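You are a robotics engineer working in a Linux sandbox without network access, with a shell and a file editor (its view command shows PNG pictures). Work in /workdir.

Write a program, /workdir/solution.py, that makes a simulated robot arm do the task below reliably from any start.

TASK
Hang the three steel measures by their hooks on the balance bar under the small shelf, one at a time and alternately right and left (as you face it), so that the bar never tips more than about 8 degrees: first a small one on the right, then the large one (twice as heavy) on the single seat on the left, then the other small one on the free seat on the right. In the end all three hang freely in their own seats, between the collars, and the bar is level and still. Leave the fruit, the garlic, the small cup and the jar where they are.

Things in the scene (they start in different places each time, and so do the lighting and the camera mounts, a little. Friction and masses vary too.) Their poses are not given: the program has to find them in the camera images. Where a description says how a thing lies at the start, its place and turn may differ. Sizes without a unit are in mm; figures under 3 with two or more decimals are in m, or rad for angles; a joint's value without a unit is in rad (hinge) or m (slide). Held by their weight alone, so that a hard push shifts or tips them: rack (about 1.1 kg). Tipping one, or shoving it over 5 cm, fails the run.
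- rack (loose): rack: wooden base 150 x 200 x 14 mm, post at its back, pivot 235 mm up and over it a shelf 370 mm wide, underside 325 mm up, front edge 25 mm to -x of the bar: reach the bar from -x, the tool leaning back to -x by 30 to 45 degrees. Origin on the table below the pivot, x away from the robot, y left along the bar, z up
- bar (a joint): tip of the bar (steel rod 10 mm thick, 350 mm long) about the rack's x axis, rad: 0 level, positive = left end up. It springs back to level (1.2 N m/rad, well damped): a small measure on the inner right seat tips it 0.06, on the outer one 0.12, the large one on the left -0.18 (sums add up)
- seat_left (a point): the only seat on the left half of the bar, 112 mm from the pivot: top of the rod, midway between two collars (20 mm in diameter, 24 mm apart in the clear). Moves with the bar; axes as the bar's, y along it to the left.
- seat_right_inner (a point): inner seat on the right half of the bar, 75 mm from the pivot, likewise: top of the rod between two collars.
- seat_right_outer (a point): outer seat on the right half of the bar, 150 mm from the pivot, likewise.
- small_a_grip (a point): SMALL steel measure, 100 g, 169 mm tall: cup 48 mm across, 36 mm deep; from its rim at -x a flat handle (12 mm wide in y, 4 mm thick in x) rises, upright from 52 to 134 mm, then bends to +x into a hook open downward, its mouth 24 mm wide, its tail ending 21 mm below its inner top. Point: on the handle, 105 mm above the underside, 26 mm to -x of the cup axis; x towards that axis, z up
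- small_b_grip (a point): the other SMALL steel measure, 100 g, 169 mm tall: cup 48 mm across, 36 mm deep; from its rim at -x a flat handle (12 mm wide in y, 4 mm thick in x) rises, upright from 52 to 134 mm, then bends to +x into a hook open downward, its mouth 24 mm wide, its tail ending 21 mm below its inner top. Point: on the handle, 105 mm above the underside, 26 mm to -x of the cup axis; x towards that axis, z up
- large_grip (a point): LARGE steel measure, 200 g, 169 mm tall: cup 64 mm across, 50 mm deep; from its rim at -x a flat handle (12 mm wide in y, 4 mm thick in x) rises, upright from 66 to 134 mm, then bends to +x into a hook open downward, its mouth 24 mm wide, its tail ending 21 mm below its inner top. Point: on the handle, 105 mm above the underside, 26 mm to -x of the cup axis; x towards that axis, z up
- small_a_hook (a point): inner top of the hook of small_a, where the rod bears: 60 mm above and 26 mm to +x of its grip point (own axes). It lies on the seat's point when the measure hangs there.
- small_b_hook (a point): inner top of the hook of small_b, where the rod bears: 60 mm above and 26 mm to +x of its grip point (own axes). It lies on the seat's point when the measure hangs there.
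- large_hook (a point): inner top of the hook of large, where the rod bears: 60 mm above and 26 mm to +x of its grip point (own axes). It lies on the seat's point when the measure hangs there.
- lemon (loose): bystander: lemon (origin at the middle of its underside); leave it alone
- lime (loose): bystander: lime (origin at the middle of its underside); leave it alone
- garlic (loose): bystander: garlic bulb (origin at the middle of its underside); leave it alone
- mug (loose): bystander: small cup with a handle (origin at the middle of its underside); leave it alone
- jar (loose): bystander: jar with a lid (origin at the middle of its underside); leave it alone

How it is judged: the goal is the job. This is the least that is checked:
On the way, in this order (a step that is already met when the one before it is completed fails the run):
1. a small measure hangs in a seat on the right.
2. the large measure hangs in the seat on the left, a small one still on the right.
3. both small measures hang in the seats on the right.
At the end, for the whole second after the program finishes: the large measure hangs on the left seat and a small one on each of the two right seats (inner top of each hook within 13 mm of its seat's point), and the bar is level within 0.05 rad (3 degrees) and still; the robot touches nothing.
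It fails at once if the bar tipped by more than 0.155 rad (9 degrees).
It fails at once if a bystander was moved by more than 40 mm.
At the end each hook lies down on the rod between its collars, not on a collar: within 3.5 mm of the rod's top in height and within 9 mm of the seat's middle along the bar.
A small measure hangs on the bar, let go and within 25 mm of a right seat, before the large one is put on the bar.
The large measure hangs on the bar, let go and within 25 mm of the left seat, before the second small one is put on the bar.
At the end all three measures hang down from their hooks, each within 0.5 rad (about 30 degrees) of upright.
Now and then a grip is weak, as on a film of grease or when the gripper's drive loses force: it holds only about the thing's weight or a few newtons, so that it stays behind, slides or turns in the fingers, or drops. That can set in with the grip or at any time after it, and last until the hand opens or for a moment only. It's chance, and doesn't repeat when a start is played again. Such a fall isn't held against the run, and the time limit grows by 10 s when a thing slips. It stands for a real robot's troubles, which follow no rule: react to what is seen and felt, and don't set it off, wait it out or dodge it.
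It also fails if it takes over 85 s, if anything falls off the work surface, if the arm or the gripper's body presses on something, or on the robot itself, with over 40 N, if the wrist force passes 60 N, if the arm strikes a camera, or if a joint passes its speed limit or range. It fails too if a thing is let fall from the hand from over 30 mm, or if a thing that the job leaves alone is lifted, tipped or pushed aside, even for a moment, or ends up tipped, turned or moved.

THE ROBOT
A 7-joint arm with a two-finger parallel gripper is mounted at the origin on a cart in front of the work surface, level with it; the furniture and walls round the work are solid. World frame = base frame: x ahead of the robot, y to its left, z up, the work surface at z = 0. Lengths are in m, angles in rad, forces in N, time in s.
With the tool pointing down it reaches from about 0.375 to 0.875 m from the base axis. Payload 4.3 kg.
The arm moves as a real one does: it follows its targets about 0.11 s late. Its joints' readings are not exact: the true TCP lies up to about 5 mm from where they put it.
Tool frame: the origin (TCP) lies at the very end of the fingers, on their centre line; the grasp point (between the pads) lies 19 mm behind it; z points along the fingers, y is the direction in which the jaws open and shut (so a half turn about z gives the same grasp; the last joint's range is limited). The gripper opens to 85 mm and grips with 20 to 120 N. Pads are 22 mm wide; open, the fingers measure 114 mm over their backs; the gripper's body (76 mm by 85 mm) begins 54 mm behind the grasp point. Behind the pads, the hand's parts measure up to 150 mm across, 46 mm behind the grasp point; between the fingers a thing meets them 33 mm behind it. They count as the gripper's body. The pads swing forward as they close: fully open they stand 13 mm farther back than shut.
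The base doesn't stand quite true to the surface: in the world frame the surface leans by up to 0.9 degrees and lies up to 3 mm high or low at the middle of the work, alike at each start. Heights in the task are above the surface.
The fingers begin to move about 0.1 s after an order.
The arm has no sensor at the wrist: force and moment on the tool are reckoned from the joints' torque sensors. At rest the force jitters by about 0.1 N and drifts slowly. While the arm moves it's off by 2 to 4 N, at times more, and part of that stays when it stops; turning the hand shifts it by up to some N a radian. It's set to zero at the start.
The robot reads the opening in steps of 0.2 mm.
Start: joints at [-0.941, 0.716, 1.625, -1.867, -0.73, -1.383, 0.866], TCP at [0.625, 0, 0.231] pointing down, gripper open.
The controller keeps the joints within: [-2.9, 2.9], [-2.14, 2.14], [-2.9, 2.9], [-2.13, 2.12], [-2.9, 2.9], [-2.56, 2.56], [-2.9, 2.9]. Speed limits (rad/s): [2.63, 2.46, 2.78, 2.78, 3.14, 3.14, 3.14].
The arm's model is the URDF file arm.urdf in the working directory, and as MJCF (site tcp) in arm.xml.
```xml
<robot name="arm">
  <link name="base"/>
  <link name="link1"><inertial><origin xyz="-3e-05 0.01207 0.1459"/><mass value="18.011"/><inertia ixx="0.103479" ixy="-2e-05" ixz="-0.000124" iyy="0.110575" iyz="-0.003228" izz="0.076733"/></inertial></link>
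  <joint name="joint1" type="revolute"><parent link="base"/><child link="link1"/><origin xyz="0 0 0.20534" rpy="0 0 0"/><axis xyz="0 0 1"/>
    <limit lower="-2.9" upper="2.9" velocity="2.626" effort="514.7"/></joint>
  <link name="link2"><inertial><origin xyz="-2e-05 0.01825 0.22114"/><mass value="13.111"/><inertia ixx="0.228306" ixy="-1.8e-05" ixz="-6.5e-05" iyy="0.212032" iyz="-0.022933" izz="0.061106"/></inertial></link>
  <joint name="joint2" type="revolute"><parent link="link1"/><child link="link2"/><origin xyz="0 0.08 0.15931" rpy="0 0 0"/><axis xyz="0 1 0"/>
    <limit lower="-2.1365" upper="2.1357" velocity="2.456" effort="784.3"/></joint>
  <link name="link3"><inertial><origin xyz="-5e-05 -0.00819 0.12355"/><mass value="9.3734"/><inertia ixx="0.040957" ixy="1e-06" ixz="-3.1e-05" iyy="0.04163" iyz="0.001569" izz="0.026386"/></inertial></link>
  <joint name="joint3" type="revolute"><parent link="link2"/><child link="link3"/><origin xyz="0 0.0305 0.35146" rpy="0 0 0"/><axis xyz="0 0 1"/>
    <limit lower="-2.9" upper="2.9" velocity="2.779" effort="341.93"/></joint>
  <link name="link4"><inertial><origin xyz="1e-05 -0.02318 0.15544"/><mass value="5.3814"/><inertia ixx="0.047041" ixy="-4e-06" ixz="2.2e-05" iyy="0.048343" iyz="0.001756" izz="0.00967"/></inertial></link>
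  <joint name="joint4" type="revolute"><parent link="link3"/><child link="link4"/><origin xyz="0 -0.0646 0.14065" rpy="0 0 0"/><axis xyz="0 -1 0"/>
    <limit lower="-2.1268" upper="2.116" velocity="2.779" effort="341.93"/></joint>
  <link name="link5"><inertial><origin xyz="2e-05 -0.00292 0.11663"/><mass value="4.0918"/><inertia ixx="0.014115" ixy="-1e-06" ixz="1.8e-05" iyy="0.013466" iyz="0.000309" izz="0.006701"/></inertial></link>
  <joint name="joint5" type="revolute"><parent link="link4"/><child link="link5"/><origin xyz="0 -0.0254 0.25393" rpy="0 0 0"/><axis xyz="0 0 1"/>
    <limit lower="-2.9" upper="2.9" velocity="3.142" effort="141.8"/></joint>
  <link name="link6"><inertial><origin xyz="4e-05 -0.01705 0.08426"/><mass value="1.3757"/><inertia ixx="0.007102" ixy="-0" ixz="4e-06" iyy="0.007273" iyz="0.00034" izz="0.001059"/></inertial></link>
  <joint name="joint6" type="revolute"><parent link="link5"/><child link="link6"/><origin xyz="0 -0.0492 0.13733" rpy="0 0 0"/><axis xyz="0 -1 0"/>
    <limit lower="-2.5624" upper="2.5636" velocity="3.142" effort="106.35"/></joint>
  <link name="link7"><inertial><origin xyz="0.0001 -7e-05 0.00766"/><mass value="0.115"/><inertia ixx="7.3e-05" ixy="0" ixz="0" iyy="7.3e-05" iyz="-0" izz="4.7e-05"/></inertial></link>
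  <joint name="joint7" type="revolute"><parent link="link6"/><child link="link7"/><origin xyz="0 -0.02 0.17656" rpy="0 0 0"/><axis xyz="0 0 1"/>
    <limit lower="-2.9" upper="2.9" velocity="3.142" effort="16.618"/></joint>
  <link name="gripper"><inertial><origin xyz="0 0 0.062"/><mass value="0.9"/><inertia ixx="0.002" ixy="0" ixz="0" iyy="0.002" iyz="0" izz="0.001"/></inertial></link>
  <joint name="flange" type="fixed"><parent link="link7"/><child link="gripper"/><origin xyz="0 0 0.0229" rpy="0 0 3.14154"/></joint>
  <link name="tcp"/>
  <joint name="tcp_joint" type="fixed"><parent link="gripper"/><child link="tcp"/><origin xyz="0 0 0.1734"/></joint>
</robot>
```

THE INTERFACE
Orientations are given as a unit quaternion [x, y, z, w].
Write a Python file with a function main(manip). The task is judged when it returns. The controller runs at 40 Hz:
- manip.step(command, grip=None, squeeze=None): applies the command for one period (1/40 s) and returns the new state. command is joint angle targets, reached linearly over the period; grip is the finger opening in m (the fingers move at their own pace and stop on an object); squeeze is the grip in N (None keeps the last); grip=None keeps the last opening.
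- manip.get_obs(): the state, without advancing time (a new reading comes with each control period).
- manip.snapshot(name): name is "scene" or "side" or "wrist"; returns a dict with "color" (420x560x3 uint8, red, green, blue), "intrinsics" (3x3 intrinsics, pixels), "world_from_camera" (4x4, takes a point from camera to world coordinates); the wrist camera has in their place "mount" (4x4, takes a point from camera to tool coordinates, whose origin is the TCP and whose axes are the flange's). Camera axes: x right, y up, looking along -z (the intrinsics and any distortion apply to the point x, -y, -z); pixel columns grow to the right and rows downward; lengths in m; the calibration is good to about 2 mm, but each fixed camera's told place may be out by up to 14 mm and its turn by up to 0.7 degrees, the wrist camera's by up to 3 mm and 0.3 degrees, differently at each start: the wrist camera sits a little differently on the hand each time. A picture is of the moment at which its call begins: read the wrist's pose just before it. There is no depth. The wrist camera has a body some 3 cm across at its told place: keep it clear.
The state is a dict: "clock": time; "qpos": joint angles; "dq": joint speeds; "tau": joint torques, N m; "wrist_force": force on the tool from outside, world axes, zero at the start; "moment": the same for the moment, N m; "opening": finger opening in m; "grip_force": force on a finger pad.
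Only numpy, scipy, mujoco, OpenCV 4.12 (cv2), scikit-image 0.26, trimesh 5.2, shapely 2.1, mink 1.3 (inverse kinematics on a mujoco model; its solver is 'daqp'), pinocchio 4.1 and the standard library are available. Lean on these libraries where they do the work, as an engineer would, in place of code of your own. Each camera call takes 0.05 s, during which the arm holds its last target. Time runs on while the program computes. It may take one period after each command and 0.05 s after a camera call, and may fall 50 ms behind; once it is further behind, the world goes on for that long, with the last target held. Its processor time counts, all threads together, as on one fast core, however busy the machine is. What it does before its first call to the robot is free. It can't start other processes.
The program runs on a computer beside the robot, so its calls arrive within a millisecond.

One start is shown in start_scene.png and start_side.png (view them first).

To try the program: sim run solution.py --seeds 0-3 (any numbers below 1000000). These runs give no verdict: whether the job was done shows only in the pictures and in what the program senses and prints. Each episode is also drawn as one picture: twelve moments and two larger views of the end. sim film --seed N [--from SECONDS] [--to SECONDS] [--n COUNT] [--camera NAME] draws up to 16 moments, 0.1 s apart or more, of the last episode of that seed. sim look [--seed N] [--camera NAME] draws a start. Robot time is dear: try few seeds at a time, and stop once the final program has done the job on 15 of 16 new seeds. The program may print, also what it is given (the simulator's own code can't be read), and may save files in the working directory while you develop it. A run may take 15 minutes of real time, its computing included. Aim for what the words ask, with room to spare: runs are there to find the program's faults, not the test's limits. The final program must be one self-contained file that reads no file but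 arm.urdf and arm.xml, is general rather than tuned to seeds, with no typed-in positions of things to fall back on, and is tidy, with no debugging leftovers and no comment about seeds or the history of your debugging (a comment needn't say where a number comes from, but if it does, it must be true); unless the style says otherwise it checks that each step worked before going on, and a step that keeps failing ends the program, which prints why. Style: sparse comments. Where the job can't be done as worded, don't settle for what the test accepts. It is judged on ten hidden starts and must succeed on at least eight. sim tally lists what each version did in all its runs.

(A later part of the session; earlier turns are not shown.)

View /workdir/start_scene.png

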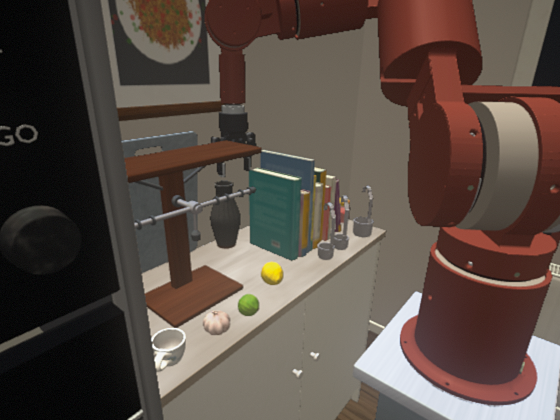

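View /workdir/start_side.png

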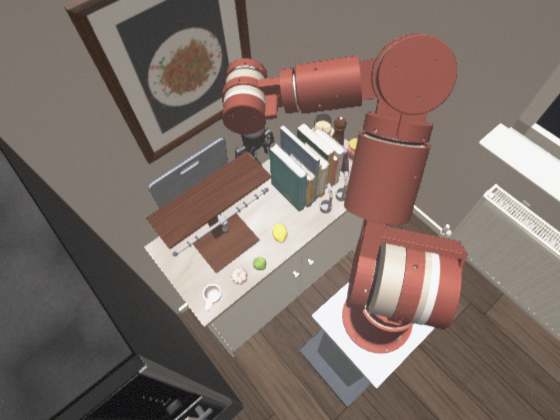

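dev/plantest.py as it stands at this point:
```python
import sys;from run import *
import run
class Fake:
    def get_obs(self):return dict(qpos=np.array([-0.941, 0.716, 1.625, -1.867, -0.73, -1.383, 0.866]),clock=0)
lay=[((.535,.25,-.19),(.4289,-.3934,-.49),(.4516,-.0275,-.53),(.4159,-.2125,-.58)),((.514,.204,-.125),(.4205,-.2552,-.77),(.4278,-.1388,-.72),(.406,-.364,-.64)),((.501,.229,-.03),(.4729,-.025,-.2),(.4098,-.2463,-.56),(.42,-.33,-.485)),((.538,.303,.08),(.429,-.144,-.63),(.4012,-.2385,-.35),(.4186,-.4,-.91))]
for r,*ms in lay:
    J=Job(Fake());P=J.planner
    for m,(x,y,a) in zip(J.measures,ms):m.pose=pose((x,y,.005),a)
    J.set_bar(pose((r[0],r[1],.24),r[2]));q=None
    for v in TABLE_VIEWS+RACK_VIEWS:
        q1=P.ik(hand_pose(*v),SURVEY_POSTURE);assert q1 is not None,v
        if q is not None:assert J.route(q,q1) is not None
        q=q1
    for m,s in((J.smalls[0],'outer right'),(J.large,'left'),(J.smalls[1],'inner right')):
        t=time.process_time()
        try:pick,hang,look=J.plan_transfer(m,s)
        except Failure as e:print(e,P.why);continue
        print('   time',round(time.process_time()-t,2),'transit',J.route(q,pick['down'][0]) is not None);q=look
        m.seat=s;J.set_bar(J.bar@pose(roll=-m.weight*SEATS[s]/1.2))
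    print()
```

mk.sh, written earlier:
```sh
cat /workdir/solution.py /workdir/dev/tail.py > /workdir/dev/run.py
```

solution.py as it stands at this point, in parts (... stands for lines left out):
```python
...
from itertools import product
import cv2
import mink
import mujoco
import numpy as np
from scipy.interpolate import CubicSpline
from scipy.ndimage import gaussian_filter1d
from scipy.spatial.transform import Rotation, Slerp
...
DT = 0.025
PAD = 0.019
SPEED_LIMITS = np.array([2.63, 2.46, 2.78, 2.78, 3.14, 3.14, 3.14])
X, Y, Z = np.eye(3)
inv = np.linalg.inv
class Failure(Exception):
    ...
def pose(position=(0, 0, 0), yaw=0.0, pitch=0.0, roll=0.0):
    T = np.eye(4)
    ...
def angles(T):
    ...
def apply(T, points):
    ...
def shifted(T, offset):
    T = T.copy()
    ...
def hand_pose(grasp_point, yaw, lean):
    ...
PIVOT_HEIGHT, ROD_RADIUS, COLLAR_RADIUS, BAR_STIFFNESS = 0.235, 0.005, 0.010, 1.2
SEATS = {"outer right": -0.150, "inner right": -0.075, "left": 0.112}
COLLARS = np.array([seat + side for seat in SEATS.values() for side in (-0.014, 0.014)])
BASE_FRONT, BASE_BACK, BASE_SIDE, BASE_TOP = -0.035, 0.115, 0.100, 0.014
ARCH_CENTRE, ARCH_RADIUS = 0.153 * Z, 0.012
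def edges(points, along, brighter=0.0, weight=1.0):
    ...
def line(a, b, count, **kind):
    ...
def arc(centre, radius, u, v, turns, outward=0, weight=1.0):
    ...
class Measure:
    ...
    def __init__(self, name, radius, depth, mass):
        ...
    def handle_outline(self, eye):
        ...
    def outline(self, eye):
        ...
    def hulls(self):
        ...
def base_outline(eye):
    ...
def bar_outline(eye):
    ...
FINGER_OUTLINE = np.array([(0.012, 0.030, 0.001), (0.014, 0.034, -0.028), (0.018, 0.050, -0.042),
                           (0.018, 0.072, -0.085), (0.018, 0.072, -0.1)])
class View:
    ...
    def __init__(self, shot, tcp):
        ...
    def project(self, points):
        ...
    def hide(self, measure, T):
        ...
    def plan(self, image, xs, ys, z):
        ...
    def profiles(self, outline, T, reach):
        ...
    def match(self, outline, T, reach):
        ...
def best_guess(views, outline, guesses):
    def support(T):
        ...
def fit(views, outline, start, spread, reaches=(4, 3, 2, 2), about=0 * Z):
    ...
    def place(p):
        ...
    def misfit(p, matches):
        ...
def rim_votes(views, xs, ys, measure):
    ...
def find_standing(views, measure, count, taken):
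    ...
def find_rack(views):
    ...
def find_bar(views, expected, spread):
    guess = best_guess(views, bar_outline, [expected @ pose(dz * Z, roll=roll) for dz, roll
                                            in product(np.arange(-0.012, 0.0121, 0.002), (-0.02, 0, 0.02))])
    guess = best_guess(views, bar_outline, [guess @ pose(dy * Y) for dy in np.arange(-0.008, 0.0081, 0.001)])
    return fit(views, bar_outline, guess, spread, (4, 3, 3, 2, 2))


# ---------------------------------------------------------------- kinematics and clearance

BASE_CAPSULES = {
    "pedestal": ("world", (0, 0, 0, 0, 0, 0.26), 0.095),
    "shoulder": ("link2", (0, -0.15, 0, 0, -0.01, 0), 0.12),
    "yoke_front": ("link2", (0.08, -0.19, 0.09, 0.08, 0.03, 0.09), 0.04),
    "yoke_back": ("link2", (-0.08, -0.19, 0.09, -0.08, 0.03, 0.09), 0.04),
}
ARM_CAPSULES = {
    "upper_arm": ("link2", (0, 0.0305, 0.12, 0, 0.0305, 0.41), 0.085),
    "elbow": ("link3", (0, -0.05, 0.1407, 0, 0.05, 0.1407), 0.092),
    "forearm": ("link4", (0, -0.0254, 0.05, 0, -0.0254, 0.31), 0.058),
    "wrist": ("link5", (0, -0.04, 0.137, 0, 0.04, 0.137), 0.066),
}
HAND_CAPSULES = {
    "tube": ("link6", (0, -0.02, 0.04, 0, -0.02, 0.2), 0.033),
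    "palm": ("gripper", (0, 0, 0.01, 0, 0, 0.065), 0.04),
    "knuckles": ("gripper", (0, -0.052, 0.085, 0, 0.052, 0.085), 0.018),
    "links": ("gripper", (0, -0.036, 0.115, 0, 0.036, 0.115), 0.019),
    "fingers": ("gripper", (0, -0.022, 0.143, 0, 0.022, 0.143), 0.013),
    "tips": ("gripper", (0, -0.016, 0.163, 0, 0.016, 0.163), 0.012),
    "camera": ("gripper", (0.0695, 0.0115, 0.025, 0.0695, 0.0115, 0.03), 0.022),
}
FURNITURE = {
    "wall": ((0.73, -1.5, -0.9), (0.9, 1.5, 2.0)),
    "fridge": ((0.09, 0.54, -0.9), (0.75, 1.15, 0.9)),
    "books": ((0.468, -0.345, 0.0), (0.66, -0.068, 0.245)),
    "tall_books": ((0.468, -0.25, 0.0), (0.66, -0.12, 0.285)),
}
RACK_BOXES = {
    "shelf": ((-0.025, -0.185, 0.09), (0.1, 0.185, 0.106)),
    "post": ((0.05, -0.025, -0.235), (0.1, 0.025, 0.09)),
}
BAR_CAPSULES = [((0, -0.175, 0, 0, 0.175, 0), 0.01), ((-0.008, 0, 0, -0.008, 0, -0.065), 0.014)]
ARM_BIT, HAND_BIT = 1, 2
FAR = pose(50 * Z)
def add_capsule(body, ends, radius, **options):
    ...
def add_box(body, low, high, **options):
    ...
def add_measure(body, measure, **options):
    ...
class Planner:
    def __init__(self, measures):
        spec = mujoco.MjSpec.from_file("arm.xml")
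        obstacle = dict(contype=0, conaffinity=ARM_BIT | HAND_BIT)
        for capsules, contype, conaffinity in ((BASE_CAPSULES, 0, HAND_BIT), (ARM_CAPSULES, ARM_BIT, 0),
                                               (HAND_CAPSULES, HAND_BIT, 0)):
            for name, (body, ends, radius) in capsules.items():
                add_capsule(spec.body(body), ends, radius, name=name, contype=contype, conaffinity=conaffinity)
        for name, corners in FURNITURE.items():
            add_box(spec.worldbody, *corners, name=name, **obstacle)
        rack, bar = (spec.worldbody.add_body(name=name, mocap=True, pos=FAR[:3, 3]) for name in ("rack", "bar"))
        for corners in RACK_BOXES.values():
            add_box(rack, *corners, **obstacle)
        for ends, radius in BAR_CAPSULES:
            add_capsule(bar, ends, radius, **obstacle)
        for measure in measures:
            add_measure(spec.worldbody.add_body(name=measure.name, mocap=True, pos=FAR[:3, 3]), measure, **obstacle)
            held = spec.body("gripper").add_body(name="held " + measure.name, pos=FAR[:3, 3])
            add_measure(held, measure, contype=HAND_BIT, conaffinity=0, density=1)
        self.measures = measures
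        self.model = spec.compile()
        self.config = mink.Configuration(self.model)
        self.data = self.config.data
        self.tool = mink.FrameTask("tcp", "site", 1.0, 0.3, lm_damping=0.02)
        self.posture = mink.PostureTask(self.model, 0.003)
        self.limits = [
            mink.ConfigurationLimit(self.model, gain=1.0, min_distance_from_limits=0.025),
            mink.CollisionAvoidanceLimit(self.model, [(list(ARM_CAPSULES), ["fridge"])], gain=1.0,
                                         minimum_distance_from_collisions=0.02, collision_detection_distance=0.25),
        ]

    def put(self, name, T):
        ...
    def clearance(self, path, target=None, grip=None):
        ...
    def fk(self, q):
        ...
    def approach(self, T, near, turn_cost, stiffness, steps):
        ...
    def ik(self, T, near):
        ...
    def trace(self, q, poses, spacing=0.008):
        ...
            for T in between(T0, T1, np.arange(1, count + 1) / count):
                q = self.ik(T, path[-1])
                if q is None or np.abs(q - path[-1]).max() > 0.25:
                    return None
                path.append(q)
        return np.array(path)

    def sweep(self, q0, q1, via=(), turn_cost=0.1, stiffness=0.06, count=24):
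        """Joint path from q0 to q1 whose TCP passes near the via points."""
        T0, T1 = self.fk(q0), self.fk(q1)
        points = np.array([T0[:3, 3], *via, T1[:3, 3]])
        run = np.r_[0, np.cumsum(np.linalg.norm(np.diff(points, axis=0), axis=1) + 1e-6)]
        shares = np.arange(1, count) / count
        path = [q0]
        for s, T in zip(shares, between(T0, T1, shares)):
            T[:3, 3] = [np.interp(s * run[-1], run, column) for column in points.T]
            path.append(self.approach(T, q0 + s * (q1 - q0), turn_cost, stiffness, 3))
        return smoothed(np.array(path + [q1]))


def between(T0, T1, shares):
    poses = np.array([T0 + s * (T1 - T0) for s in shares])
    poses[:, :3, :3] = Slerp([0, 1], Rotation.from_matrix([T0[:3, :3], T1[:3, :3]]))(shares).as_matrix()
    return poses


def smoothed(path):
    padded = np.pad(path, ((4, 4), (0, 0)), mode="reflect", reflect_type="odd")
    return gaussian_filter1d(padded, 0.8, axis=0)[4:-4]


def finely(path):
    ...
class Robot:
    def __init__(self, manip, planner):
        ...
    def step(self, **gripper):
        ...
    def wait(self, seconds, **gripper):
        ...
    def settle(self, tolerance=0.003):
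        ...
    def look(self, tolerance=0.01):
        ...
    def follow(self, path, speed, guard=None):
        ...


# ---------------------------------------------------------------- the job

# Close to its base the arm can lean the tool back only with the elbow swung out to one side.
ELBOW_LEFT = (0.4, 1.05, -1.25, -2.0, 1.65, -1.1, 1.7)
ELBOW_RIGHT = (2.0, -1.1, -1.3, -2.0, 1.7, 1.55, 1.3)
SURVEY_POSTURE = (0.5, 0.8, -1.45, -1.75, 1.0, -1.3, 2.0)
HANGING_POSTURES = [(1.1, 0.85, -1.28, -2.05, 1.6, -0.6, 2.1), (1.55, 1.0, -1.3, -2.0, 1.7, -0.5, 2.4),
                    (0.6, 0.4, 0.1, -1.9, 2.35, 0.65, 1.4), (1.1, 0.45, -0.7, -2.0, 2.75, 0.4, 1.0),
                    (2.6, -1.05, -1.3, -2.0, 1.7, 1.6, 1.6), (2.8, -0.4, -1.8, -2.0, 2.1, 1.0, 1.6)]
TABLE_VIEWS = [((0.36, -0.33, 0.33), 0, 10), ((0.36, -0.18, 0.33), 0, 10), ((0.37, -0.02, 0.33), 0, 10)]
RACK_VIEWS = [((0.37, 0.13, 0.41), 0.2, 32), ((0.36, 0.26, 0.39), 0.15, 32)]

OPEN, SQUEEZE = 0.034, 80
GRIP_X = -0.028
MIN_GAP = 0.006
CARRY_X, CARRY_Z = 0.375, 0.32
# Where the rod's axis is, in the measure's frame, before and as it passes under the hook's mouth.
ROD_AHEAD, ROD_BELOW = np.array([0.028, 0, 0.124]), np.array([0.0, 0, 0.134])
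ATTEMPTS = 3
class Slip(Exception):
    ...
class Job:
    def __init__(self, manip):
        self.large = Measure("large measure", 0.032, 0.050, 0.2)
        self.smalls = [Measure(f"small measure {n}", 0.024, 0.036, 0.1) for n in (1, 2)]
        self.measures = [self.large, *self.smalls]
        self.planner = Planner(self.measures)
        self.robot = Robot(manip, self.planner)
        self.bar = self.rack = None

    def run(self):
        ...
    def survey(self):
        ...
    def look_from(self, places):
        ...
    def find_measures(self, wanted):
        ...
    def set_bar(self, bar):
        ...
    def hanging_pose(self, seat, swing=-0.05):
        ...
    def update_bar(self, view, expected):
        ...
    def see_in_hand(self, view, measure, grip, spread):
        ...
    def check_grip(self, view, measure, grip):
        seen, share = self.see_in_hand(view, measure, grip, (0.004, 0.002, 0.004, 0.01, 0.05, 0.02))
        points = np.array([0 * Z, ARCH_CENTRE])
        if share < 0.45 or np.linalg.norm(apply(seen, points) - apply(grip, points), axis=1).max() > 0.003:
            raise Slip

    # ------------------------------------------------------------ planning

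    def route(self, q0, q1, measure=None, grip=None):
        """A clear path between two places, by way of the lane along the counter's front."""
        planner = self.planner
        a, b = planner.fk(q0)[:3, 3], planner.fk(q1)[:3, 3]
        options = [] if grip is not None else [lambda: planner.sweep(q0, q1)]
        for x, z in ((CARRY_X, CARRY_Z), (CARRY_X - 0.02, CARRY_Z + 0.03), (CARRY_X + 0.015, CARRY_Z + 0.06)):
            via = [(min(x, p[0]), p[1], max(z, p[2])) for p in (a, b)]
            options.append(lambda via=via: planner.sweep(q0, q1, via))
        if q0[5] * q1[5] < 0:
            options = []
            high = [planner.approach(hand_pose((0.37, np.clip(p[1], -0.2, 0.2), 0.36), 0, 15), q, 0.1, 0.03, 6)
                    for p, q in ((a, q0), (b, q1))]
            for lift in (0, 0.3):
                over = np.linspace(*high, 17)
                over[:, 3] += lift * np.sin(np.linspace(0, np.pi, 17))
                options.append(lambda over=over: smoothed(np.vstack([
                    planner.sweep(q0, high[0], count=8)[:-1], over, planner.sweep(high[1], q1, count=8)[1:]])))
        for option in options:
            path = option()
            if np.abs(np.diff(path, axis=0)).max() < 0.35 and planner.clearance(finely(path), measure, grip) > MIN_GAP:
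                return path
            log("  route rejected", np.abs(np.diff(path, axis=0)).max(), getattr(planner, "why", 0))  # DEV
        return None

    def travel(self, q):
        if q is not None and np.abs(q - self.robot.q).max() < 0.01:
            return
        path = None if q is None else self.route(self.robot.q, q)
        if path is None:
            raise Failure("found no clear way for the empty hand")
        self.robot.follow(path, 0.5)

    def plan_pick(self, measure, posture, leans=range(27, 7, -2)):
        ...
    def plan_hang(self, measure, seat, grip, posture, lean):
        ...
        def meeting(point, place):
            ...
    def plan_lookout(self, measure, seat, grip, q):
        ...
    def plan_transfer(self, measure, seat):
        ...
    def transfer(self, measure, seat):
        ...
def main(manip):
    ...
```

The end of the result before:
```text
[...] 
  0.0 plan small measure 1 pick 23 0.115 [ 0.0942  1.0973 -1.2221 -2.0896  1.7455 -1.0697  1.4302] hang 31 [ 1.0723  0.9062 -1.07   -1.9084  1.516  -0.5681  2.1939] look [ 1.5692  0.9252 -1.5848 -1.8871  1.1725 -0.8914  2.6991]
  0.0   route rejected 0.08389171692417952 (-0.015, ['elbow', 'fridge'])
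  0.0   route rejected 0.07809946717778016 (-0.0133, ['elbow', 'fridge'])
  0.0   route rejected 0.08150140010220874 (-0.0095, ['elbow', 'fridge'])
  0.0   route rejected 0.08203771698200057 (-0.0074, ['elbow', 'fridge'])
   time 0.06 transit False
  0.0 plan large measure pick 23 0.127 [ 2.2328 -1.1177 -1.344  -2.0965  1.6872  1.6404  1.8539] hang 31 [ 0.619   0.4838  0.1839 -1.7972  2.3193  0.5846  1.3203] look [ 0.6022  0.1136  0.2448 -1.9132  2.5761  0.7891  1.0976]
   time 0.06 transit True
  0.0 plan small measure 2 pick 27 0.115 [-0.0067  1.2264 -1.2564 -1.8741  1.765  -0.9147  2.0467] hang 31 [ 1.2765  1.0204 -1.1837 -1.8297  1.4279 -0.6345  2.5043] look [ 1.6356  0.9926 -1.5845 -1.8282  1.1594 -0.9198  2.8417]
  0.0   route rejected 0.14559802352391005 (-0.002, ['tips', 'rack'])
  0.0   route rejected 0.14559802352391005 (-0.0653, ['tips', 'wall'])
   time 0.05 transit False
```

```bash
cd /workdir; python - <<'E'
s=open('solution.py').read()
a=s.index("    def route(");b=s.index("    def travel(")
s=s[:a]+'''    def routes(self, q0, q1, direct):
        planner = self.planner
        ends = [planner.fk(q)[:3, 3] for q in (q0, q1)]
        if q0[5] * q1[5] < 0:
            for z in (0.36, 0.44):
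                high = [planner.approach(hand_pose((0.37, p[1], z), 0, 18), q, 0.1, 0.04, 6)
                        for p, q in zip(ends, (q0, q1))]
                yield smoothed(np.vstack([planner.sweep(q0, high[0], count=5)[:-1],
                                          np.linspace(high[0], CHANGEOVER, 10)[:-1],
                                          np.linspace(CHANGEOVER, high[1], 10)[:-1],
                                          planner.sweep(high[1], q1, count=5)]), 1.2)
            return
        lanes = [(CARRY_X, CARRY_Z), (CARRY_X - 0.02, CARRY_Z + 0.03), (CARRY_X + 0.015, CARRY_Z + 0.06)]
        for lane, elbow_up in product([None] * direct + lanes, (0, 0.35, 0.6)):
            via = [(min(lane[0], p[0]), p[1], max(lane[1], p[2])) for p in ends] if lane else []
            yield planner.sweep(q0, q1, via, elbow_up=elbow_up)

    def route(self, q0, q1, measure=None, grip=None):
        """A clear path between two places; a held measure goes by the lane along the counter's front."""
        for path in self.routes(q0, q1, direct=grip is None):
            smooth = np.abs(np.diff(path, axis=0)).max() < 0.35
            if smooth and self.planner.clearance(finely(path), measure, grip) > MIN_GAP:
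                return path
            log("  route rejected", np.abs(np.diff(path, axis=0)).max(), getattr(self.planner, "why", 0))  # DEV
        return None

'''+s[b:]
s=s.replace("stiffness=0.06, count=24):","elbow_up=0.0, count=24):")
s=s.replace("            path.append(self.approach(T, q0 + s * (q1 - q0), turn_cost, stiffness, 3))","            near = q0 + s * (q1 - q0)\n            near[1:3] *= 1 - elbow_up * np.sin(np.pi * s) * np.array([1, 0.5])\n            path.append(self.approach(T, near, turn_cost, 0.06, 3))")
s=s.replace("def smoothed(path):","def smoothed(path, width=0.8):").replace("padded, 0.8,","padded, width,").replace("((4, 4), (0, 0))","((5, 5), (0, 0))").replace("[4:-4]","[5:-5]")
s=s.replace("SURVEY_POSTURE = (","CHANGEOVER = (1.3, -0.05, -1.3, -1.85, 1.6, 0.1, 1.4)\nSURVEY_POSTURE = (")
s=s.replace('"fridge": ((0.09, 0.54,','"fridge": ((0.08, 0.53,').replace("collisions=0.02,","collisions=0.012,")
s=s.replace("""        for corners in RACK_BOXES""","""        camera = spec.worldbody.add_body(name="scene camera", mocap=True, pos=FAR[:3, 3])
        camera.add_geom(size=(0.05, 0, 0), **obstacle)
        for corners in RACK_BOXES""")
s=s.replace("        self.bar = self.rack = None\n","        self.planner.put(\"scene camera\", np.array(manip.snapshot(\"scene\")[\"world_from_camera\"]))\n        self.bar = self.rack = None\n")
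open('solution.py','w').write(s)
s=open('dev/plantest.py').read()
s=s.replace("lay=[","    def snapshot(self,n):return dict(world_from_camera=pose((-.076,.62,.51)))\nlay=[")
open('dev/plantest.py','w').write(s)
E
sh dev/mk.sh; python dev/plantest.py
```

```text
  0.0   route rejected 0.022139936916991232 (-0.0033, ['elbow', 'fridge'])
  0.0   route rejected 0.017022138325812897 (-0.0022, ['scene camera', 'elbow'])
  0.0   route rejected 0.03721825359904929 (-0.0002, ['scene camera', 'elbow'])
  0.0   route rejected 0.05768896634666221 (0.0, ['scene camera', 'elbow'])
  0.0   route rejected 0.017275281278967825 (-0.0021, ['scene camera', 'elbow'])
  0.0   route rejected 0.03736533903917638 (-0.0002, ['scene camera', 'elbow'])
  0.0   route rejected 0.05783284017042645 (0.0, ['scene camera', 'elbow'])
  0.0   route rejected 0.019446736958961708 (-0.0004, ['scene camera', 'elbow'])
  0.0   route rejected 0.03571046362810071 (0.0004, ['scene camera', 'elbow'])
  0.0   route rejected 0.0551598382251679 (0.0004, ['scene camera', 'elbow'])
  0.0   route rejected 0.017442513938318527 (-0.0019, ['scene camera', 'elbow'])
  0.0   route rejected 0.0378764399283853 (0.0001, ['scene camera', 'elbow'])
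  0.0   route rejected 0.05817543543857595 (0.0001, ['scene camera', 'elbow'])
Traceback (most recent call last):
  File "/workdir/dev/plantest.py", line 13, in <module>
    if q is not None:assert J.route(q,q1) is not None
                            ^^^^^^^^^^^^^^^^^^^^^^^^^
AssertionError
```

```bash
cd /workdir; python - <<'E'
s=open('solution.py').read()
s=s.replace("RACK_VIEWS = [((0.37, 0.13, 0.41), 0.2, 32), ((0.36, 0.26, 0.39), 0.15, 32)]","RACK_VIEWS = [((0.37, 0.08, 0.41), 0.35, 32), ((0.37, 0.19, 0.40), 0.3, 33)]")
s=s.replace('camera.add_geom(size','camera.add_geom(name="lens", size').replace('["fridge"])]','["fridge", "lens"])]')
s=s.replace("SURVEY_POSTURE = (0.5, 0.8, -1.45, -1.75, 1.0, -1.3, 2.0)","SURVEY_POSTURE = (0.6, 0.55, -1.35, -1.85, 1.0, -1.0, 2.0)")
open('solution.py','w').write(s)
s=open('dev/plantest.py').read()
s=s.replace("        q=q1\n","        q=q1\n        if r[0]==.535:print(q,P.clearance([q]))\n")
open('dev/plantest.py','w').write(s)
E
sh dev/mk.sh; python dev/plantest.py
```

```text
[-0.0879  0.7012 -1.1215 -1.548   0.8225 -1.2608  1.8001] 0.02
[ 0.4264  0.6499 -1.3025 -1.7584  0.8231 -1.1762  2.04  ] 0.02
[ 0.9367  0.8    -1.5136 -1.8275  0.9538 -1.2308  2.3239] 0.02
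[ 1.3463  0.7774 -1.8482 -1.9474  1.2486 -1.2218  1.9988] 0.02
[ 1.5815  0.9789 -1.8671 -1.9233  1.3264 -1.1907  2.3243] 0.02
  0.0 plan small measure 1 pick 25 0.115 [ 2.6105 -1.1479 -1.3755 -2.093   1.6572  1.746   2.0983] hang 31 [ 2.8221 -1.0445 -1.3735 -1.9872  1.6138  1.6948  1.8773] look [ 2.875  -0.7423 -1.1623 -1.7593  2.0082  1.8423  1.8327]
   time 0.26 transit True
  0.0 plan large measure pick 27 0.115 [ 1.5927 -1.247  -1.4102 -1.8533  1.5725  1.3131  0.8673] hang 31 [ 0.6441  0.5375  0.1014 -1.7343  2.3391  0.6833  1.5022] look [ 0.6972  0.199   0.1582 -1.7989  2.5223  0.9473  1.3571]
   time 0.13 transit True
  0.0 plan small measure 2 pick 23 0.115 [ 1.9835 -1.1617 -1.3408 -2.096   1.6351  1.5501  1.5695] hang 31 [ 0.4399  0.3473 -0.0196 -2.0848  2.2617  0.3857  1.3865] look [ 0.6628  0.0051 -0.0442 -2.0325  2.5902  0.7907  1.1401]
  0.0   route rejected 0.4020002348742371 (0.0102, ['held small measure 2', 'bar'])
  0.0   route rejected 0.3947423800304639 (0.0102, ['held small measure 2', 'bar'])
  0.0   route rejected 0.38424563151515145 (0.0102, ['held small measure 2', 'bar'])
   time 0.16 transit True

  0.0   route rejected 0.05016161996152668 (-0.0063, ['elbow', 'fridge'])
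  0.0 plan small measure 1 pick 23 0.115 [ 0.6448  1.2657 -1.345  -2.0904  1.7105 -0.9296  2.3331] hang 31 [ 1.033   0.9168 -1.179  -2.067   1.641  -0.6018  2.1128] look [ 1.556   1.0169 -1.7374 -2.0037  1.2126 -0.9736  2.7246]
  0.0   route rejected 0.03786383825499273 (-0.025, ['elbow', 'fridge'])
   time 0.14 transit True
  0.0 plan large measure pick 27 0.115 [ 1.9969 -1.1612 -1.3679 -2.084   1.56    1.6181  1.7406] hang 31 [ 0.6132  0.4499  0.0745 -1.8969  2.2964  0.5625  1.4766] look [ 0.6352  0.0633  0.1424 -1.9662  2.5585  0.8451  1.2356]
   time 0.13 transit True
  0.0   route rejected 0.09223208837696195 (-0.0058, ['elbow', 'fridge'])
  0.0 plan small measure 2 pick 27 0.115 [-0.0818  1.1572 -1.223  -1.9657  1.8175 -1.0284  1.6152] hang 31 [ 1.2523  0.9556 -1.1878 -1.9794  1.4144 -0.5466  2.5545] look [ 1.6129  1.0863 -1.7257 -1.9342  1.2016 -1.0072  2.875 ]
   time 0.18 transit True

  0.0 plan small measure 1 pick 23 0.115 [ 0.2017  1.1414 -1.2557 -2.0718  1.7562 -0.9944  1.7382] hang 31 [ 1.0417  0.8965 -1.1636 -2.0652  1.6576 -0.6178  2.0223] look [ 1.5754  0.9952 -1.7408 -2.0132  1.2407 -0.981   2.624 ]
  0.0   route rejected 0.06076327879094956 (-0.0015, ['elbow', 'fridge'])
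   time 0.12 transit True
  0.0 plan large measure pick 23 0.115 [ 2.4247 -1.1717 -1.3425 -2.077   1.6264  1.5785  1.6047] hang 31 [ 0.6418  0.4355  0.0936 -1.927   2.2722  0.5314  1.459 ] look [ 0.6474  0.0275  0.1625 -2.0074  2.5769  0.8091  1.1732]
   time 0.13 transit True
  0.0 plan small measure 2 pick 27 0.115 [-0.0647  1.1373 -1.2091 -1.985   1.8135 -1.0745  1.4737] hang 31 [ 1.2781  0.9833 -1.231  -1.9846  1.5034 -0.6164  2.4151] look [ 1.6787  1.0285 -1.6979 -1.9529  1.1809 -0.9581  2.8311]
   time 0.11 transit True

  0.0 plan small measure 1 pick 23 0.115 [ 0.0942  1.0973 -1.2221 -2.0896  1.7455 -1.0697  1.4302] hang 31 [ 1.0696  0.8968 -1.0589 -1.9094  1.5065 -0.5562  2.1984] look [ 1.5732  0.9183 -1.5788 -1.8876  1.1634 -0.883   2.7074]
  0.0   route rejected 0.06735936568806355 (0.0047, ['elbow', 'fridge'])
   time 0.15 transit True
  0.0 plan large measure pick 23 0.127 [ 2.2328 -1.1177 -1.344  -2.0965  1.6872  1.6404  1.8539] hang 31 [ 0.619   0.4838  0.1839 -1.7972  2.3193  0.5846  1.3203] look [ 0.6022  0.1136  0.2448 -1.9132  2.5761  0.7891  1.0976]
   time 0.15 transit True
  0.0 plan small measure 2 pick 27 0.115 [-0.0067  1.2264 -1.2564 -1.8741  1.765  -0.9147  2.0467] hang 31 [ 1.2728  0.9886 -1.1474 -1.8329  1.3889 -0.5951  2.5268] look [ 1.6482  0.969  -1.562  -1.8301  1.1268 -0.8918  2.8697]
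   time 0.15 transit True
```

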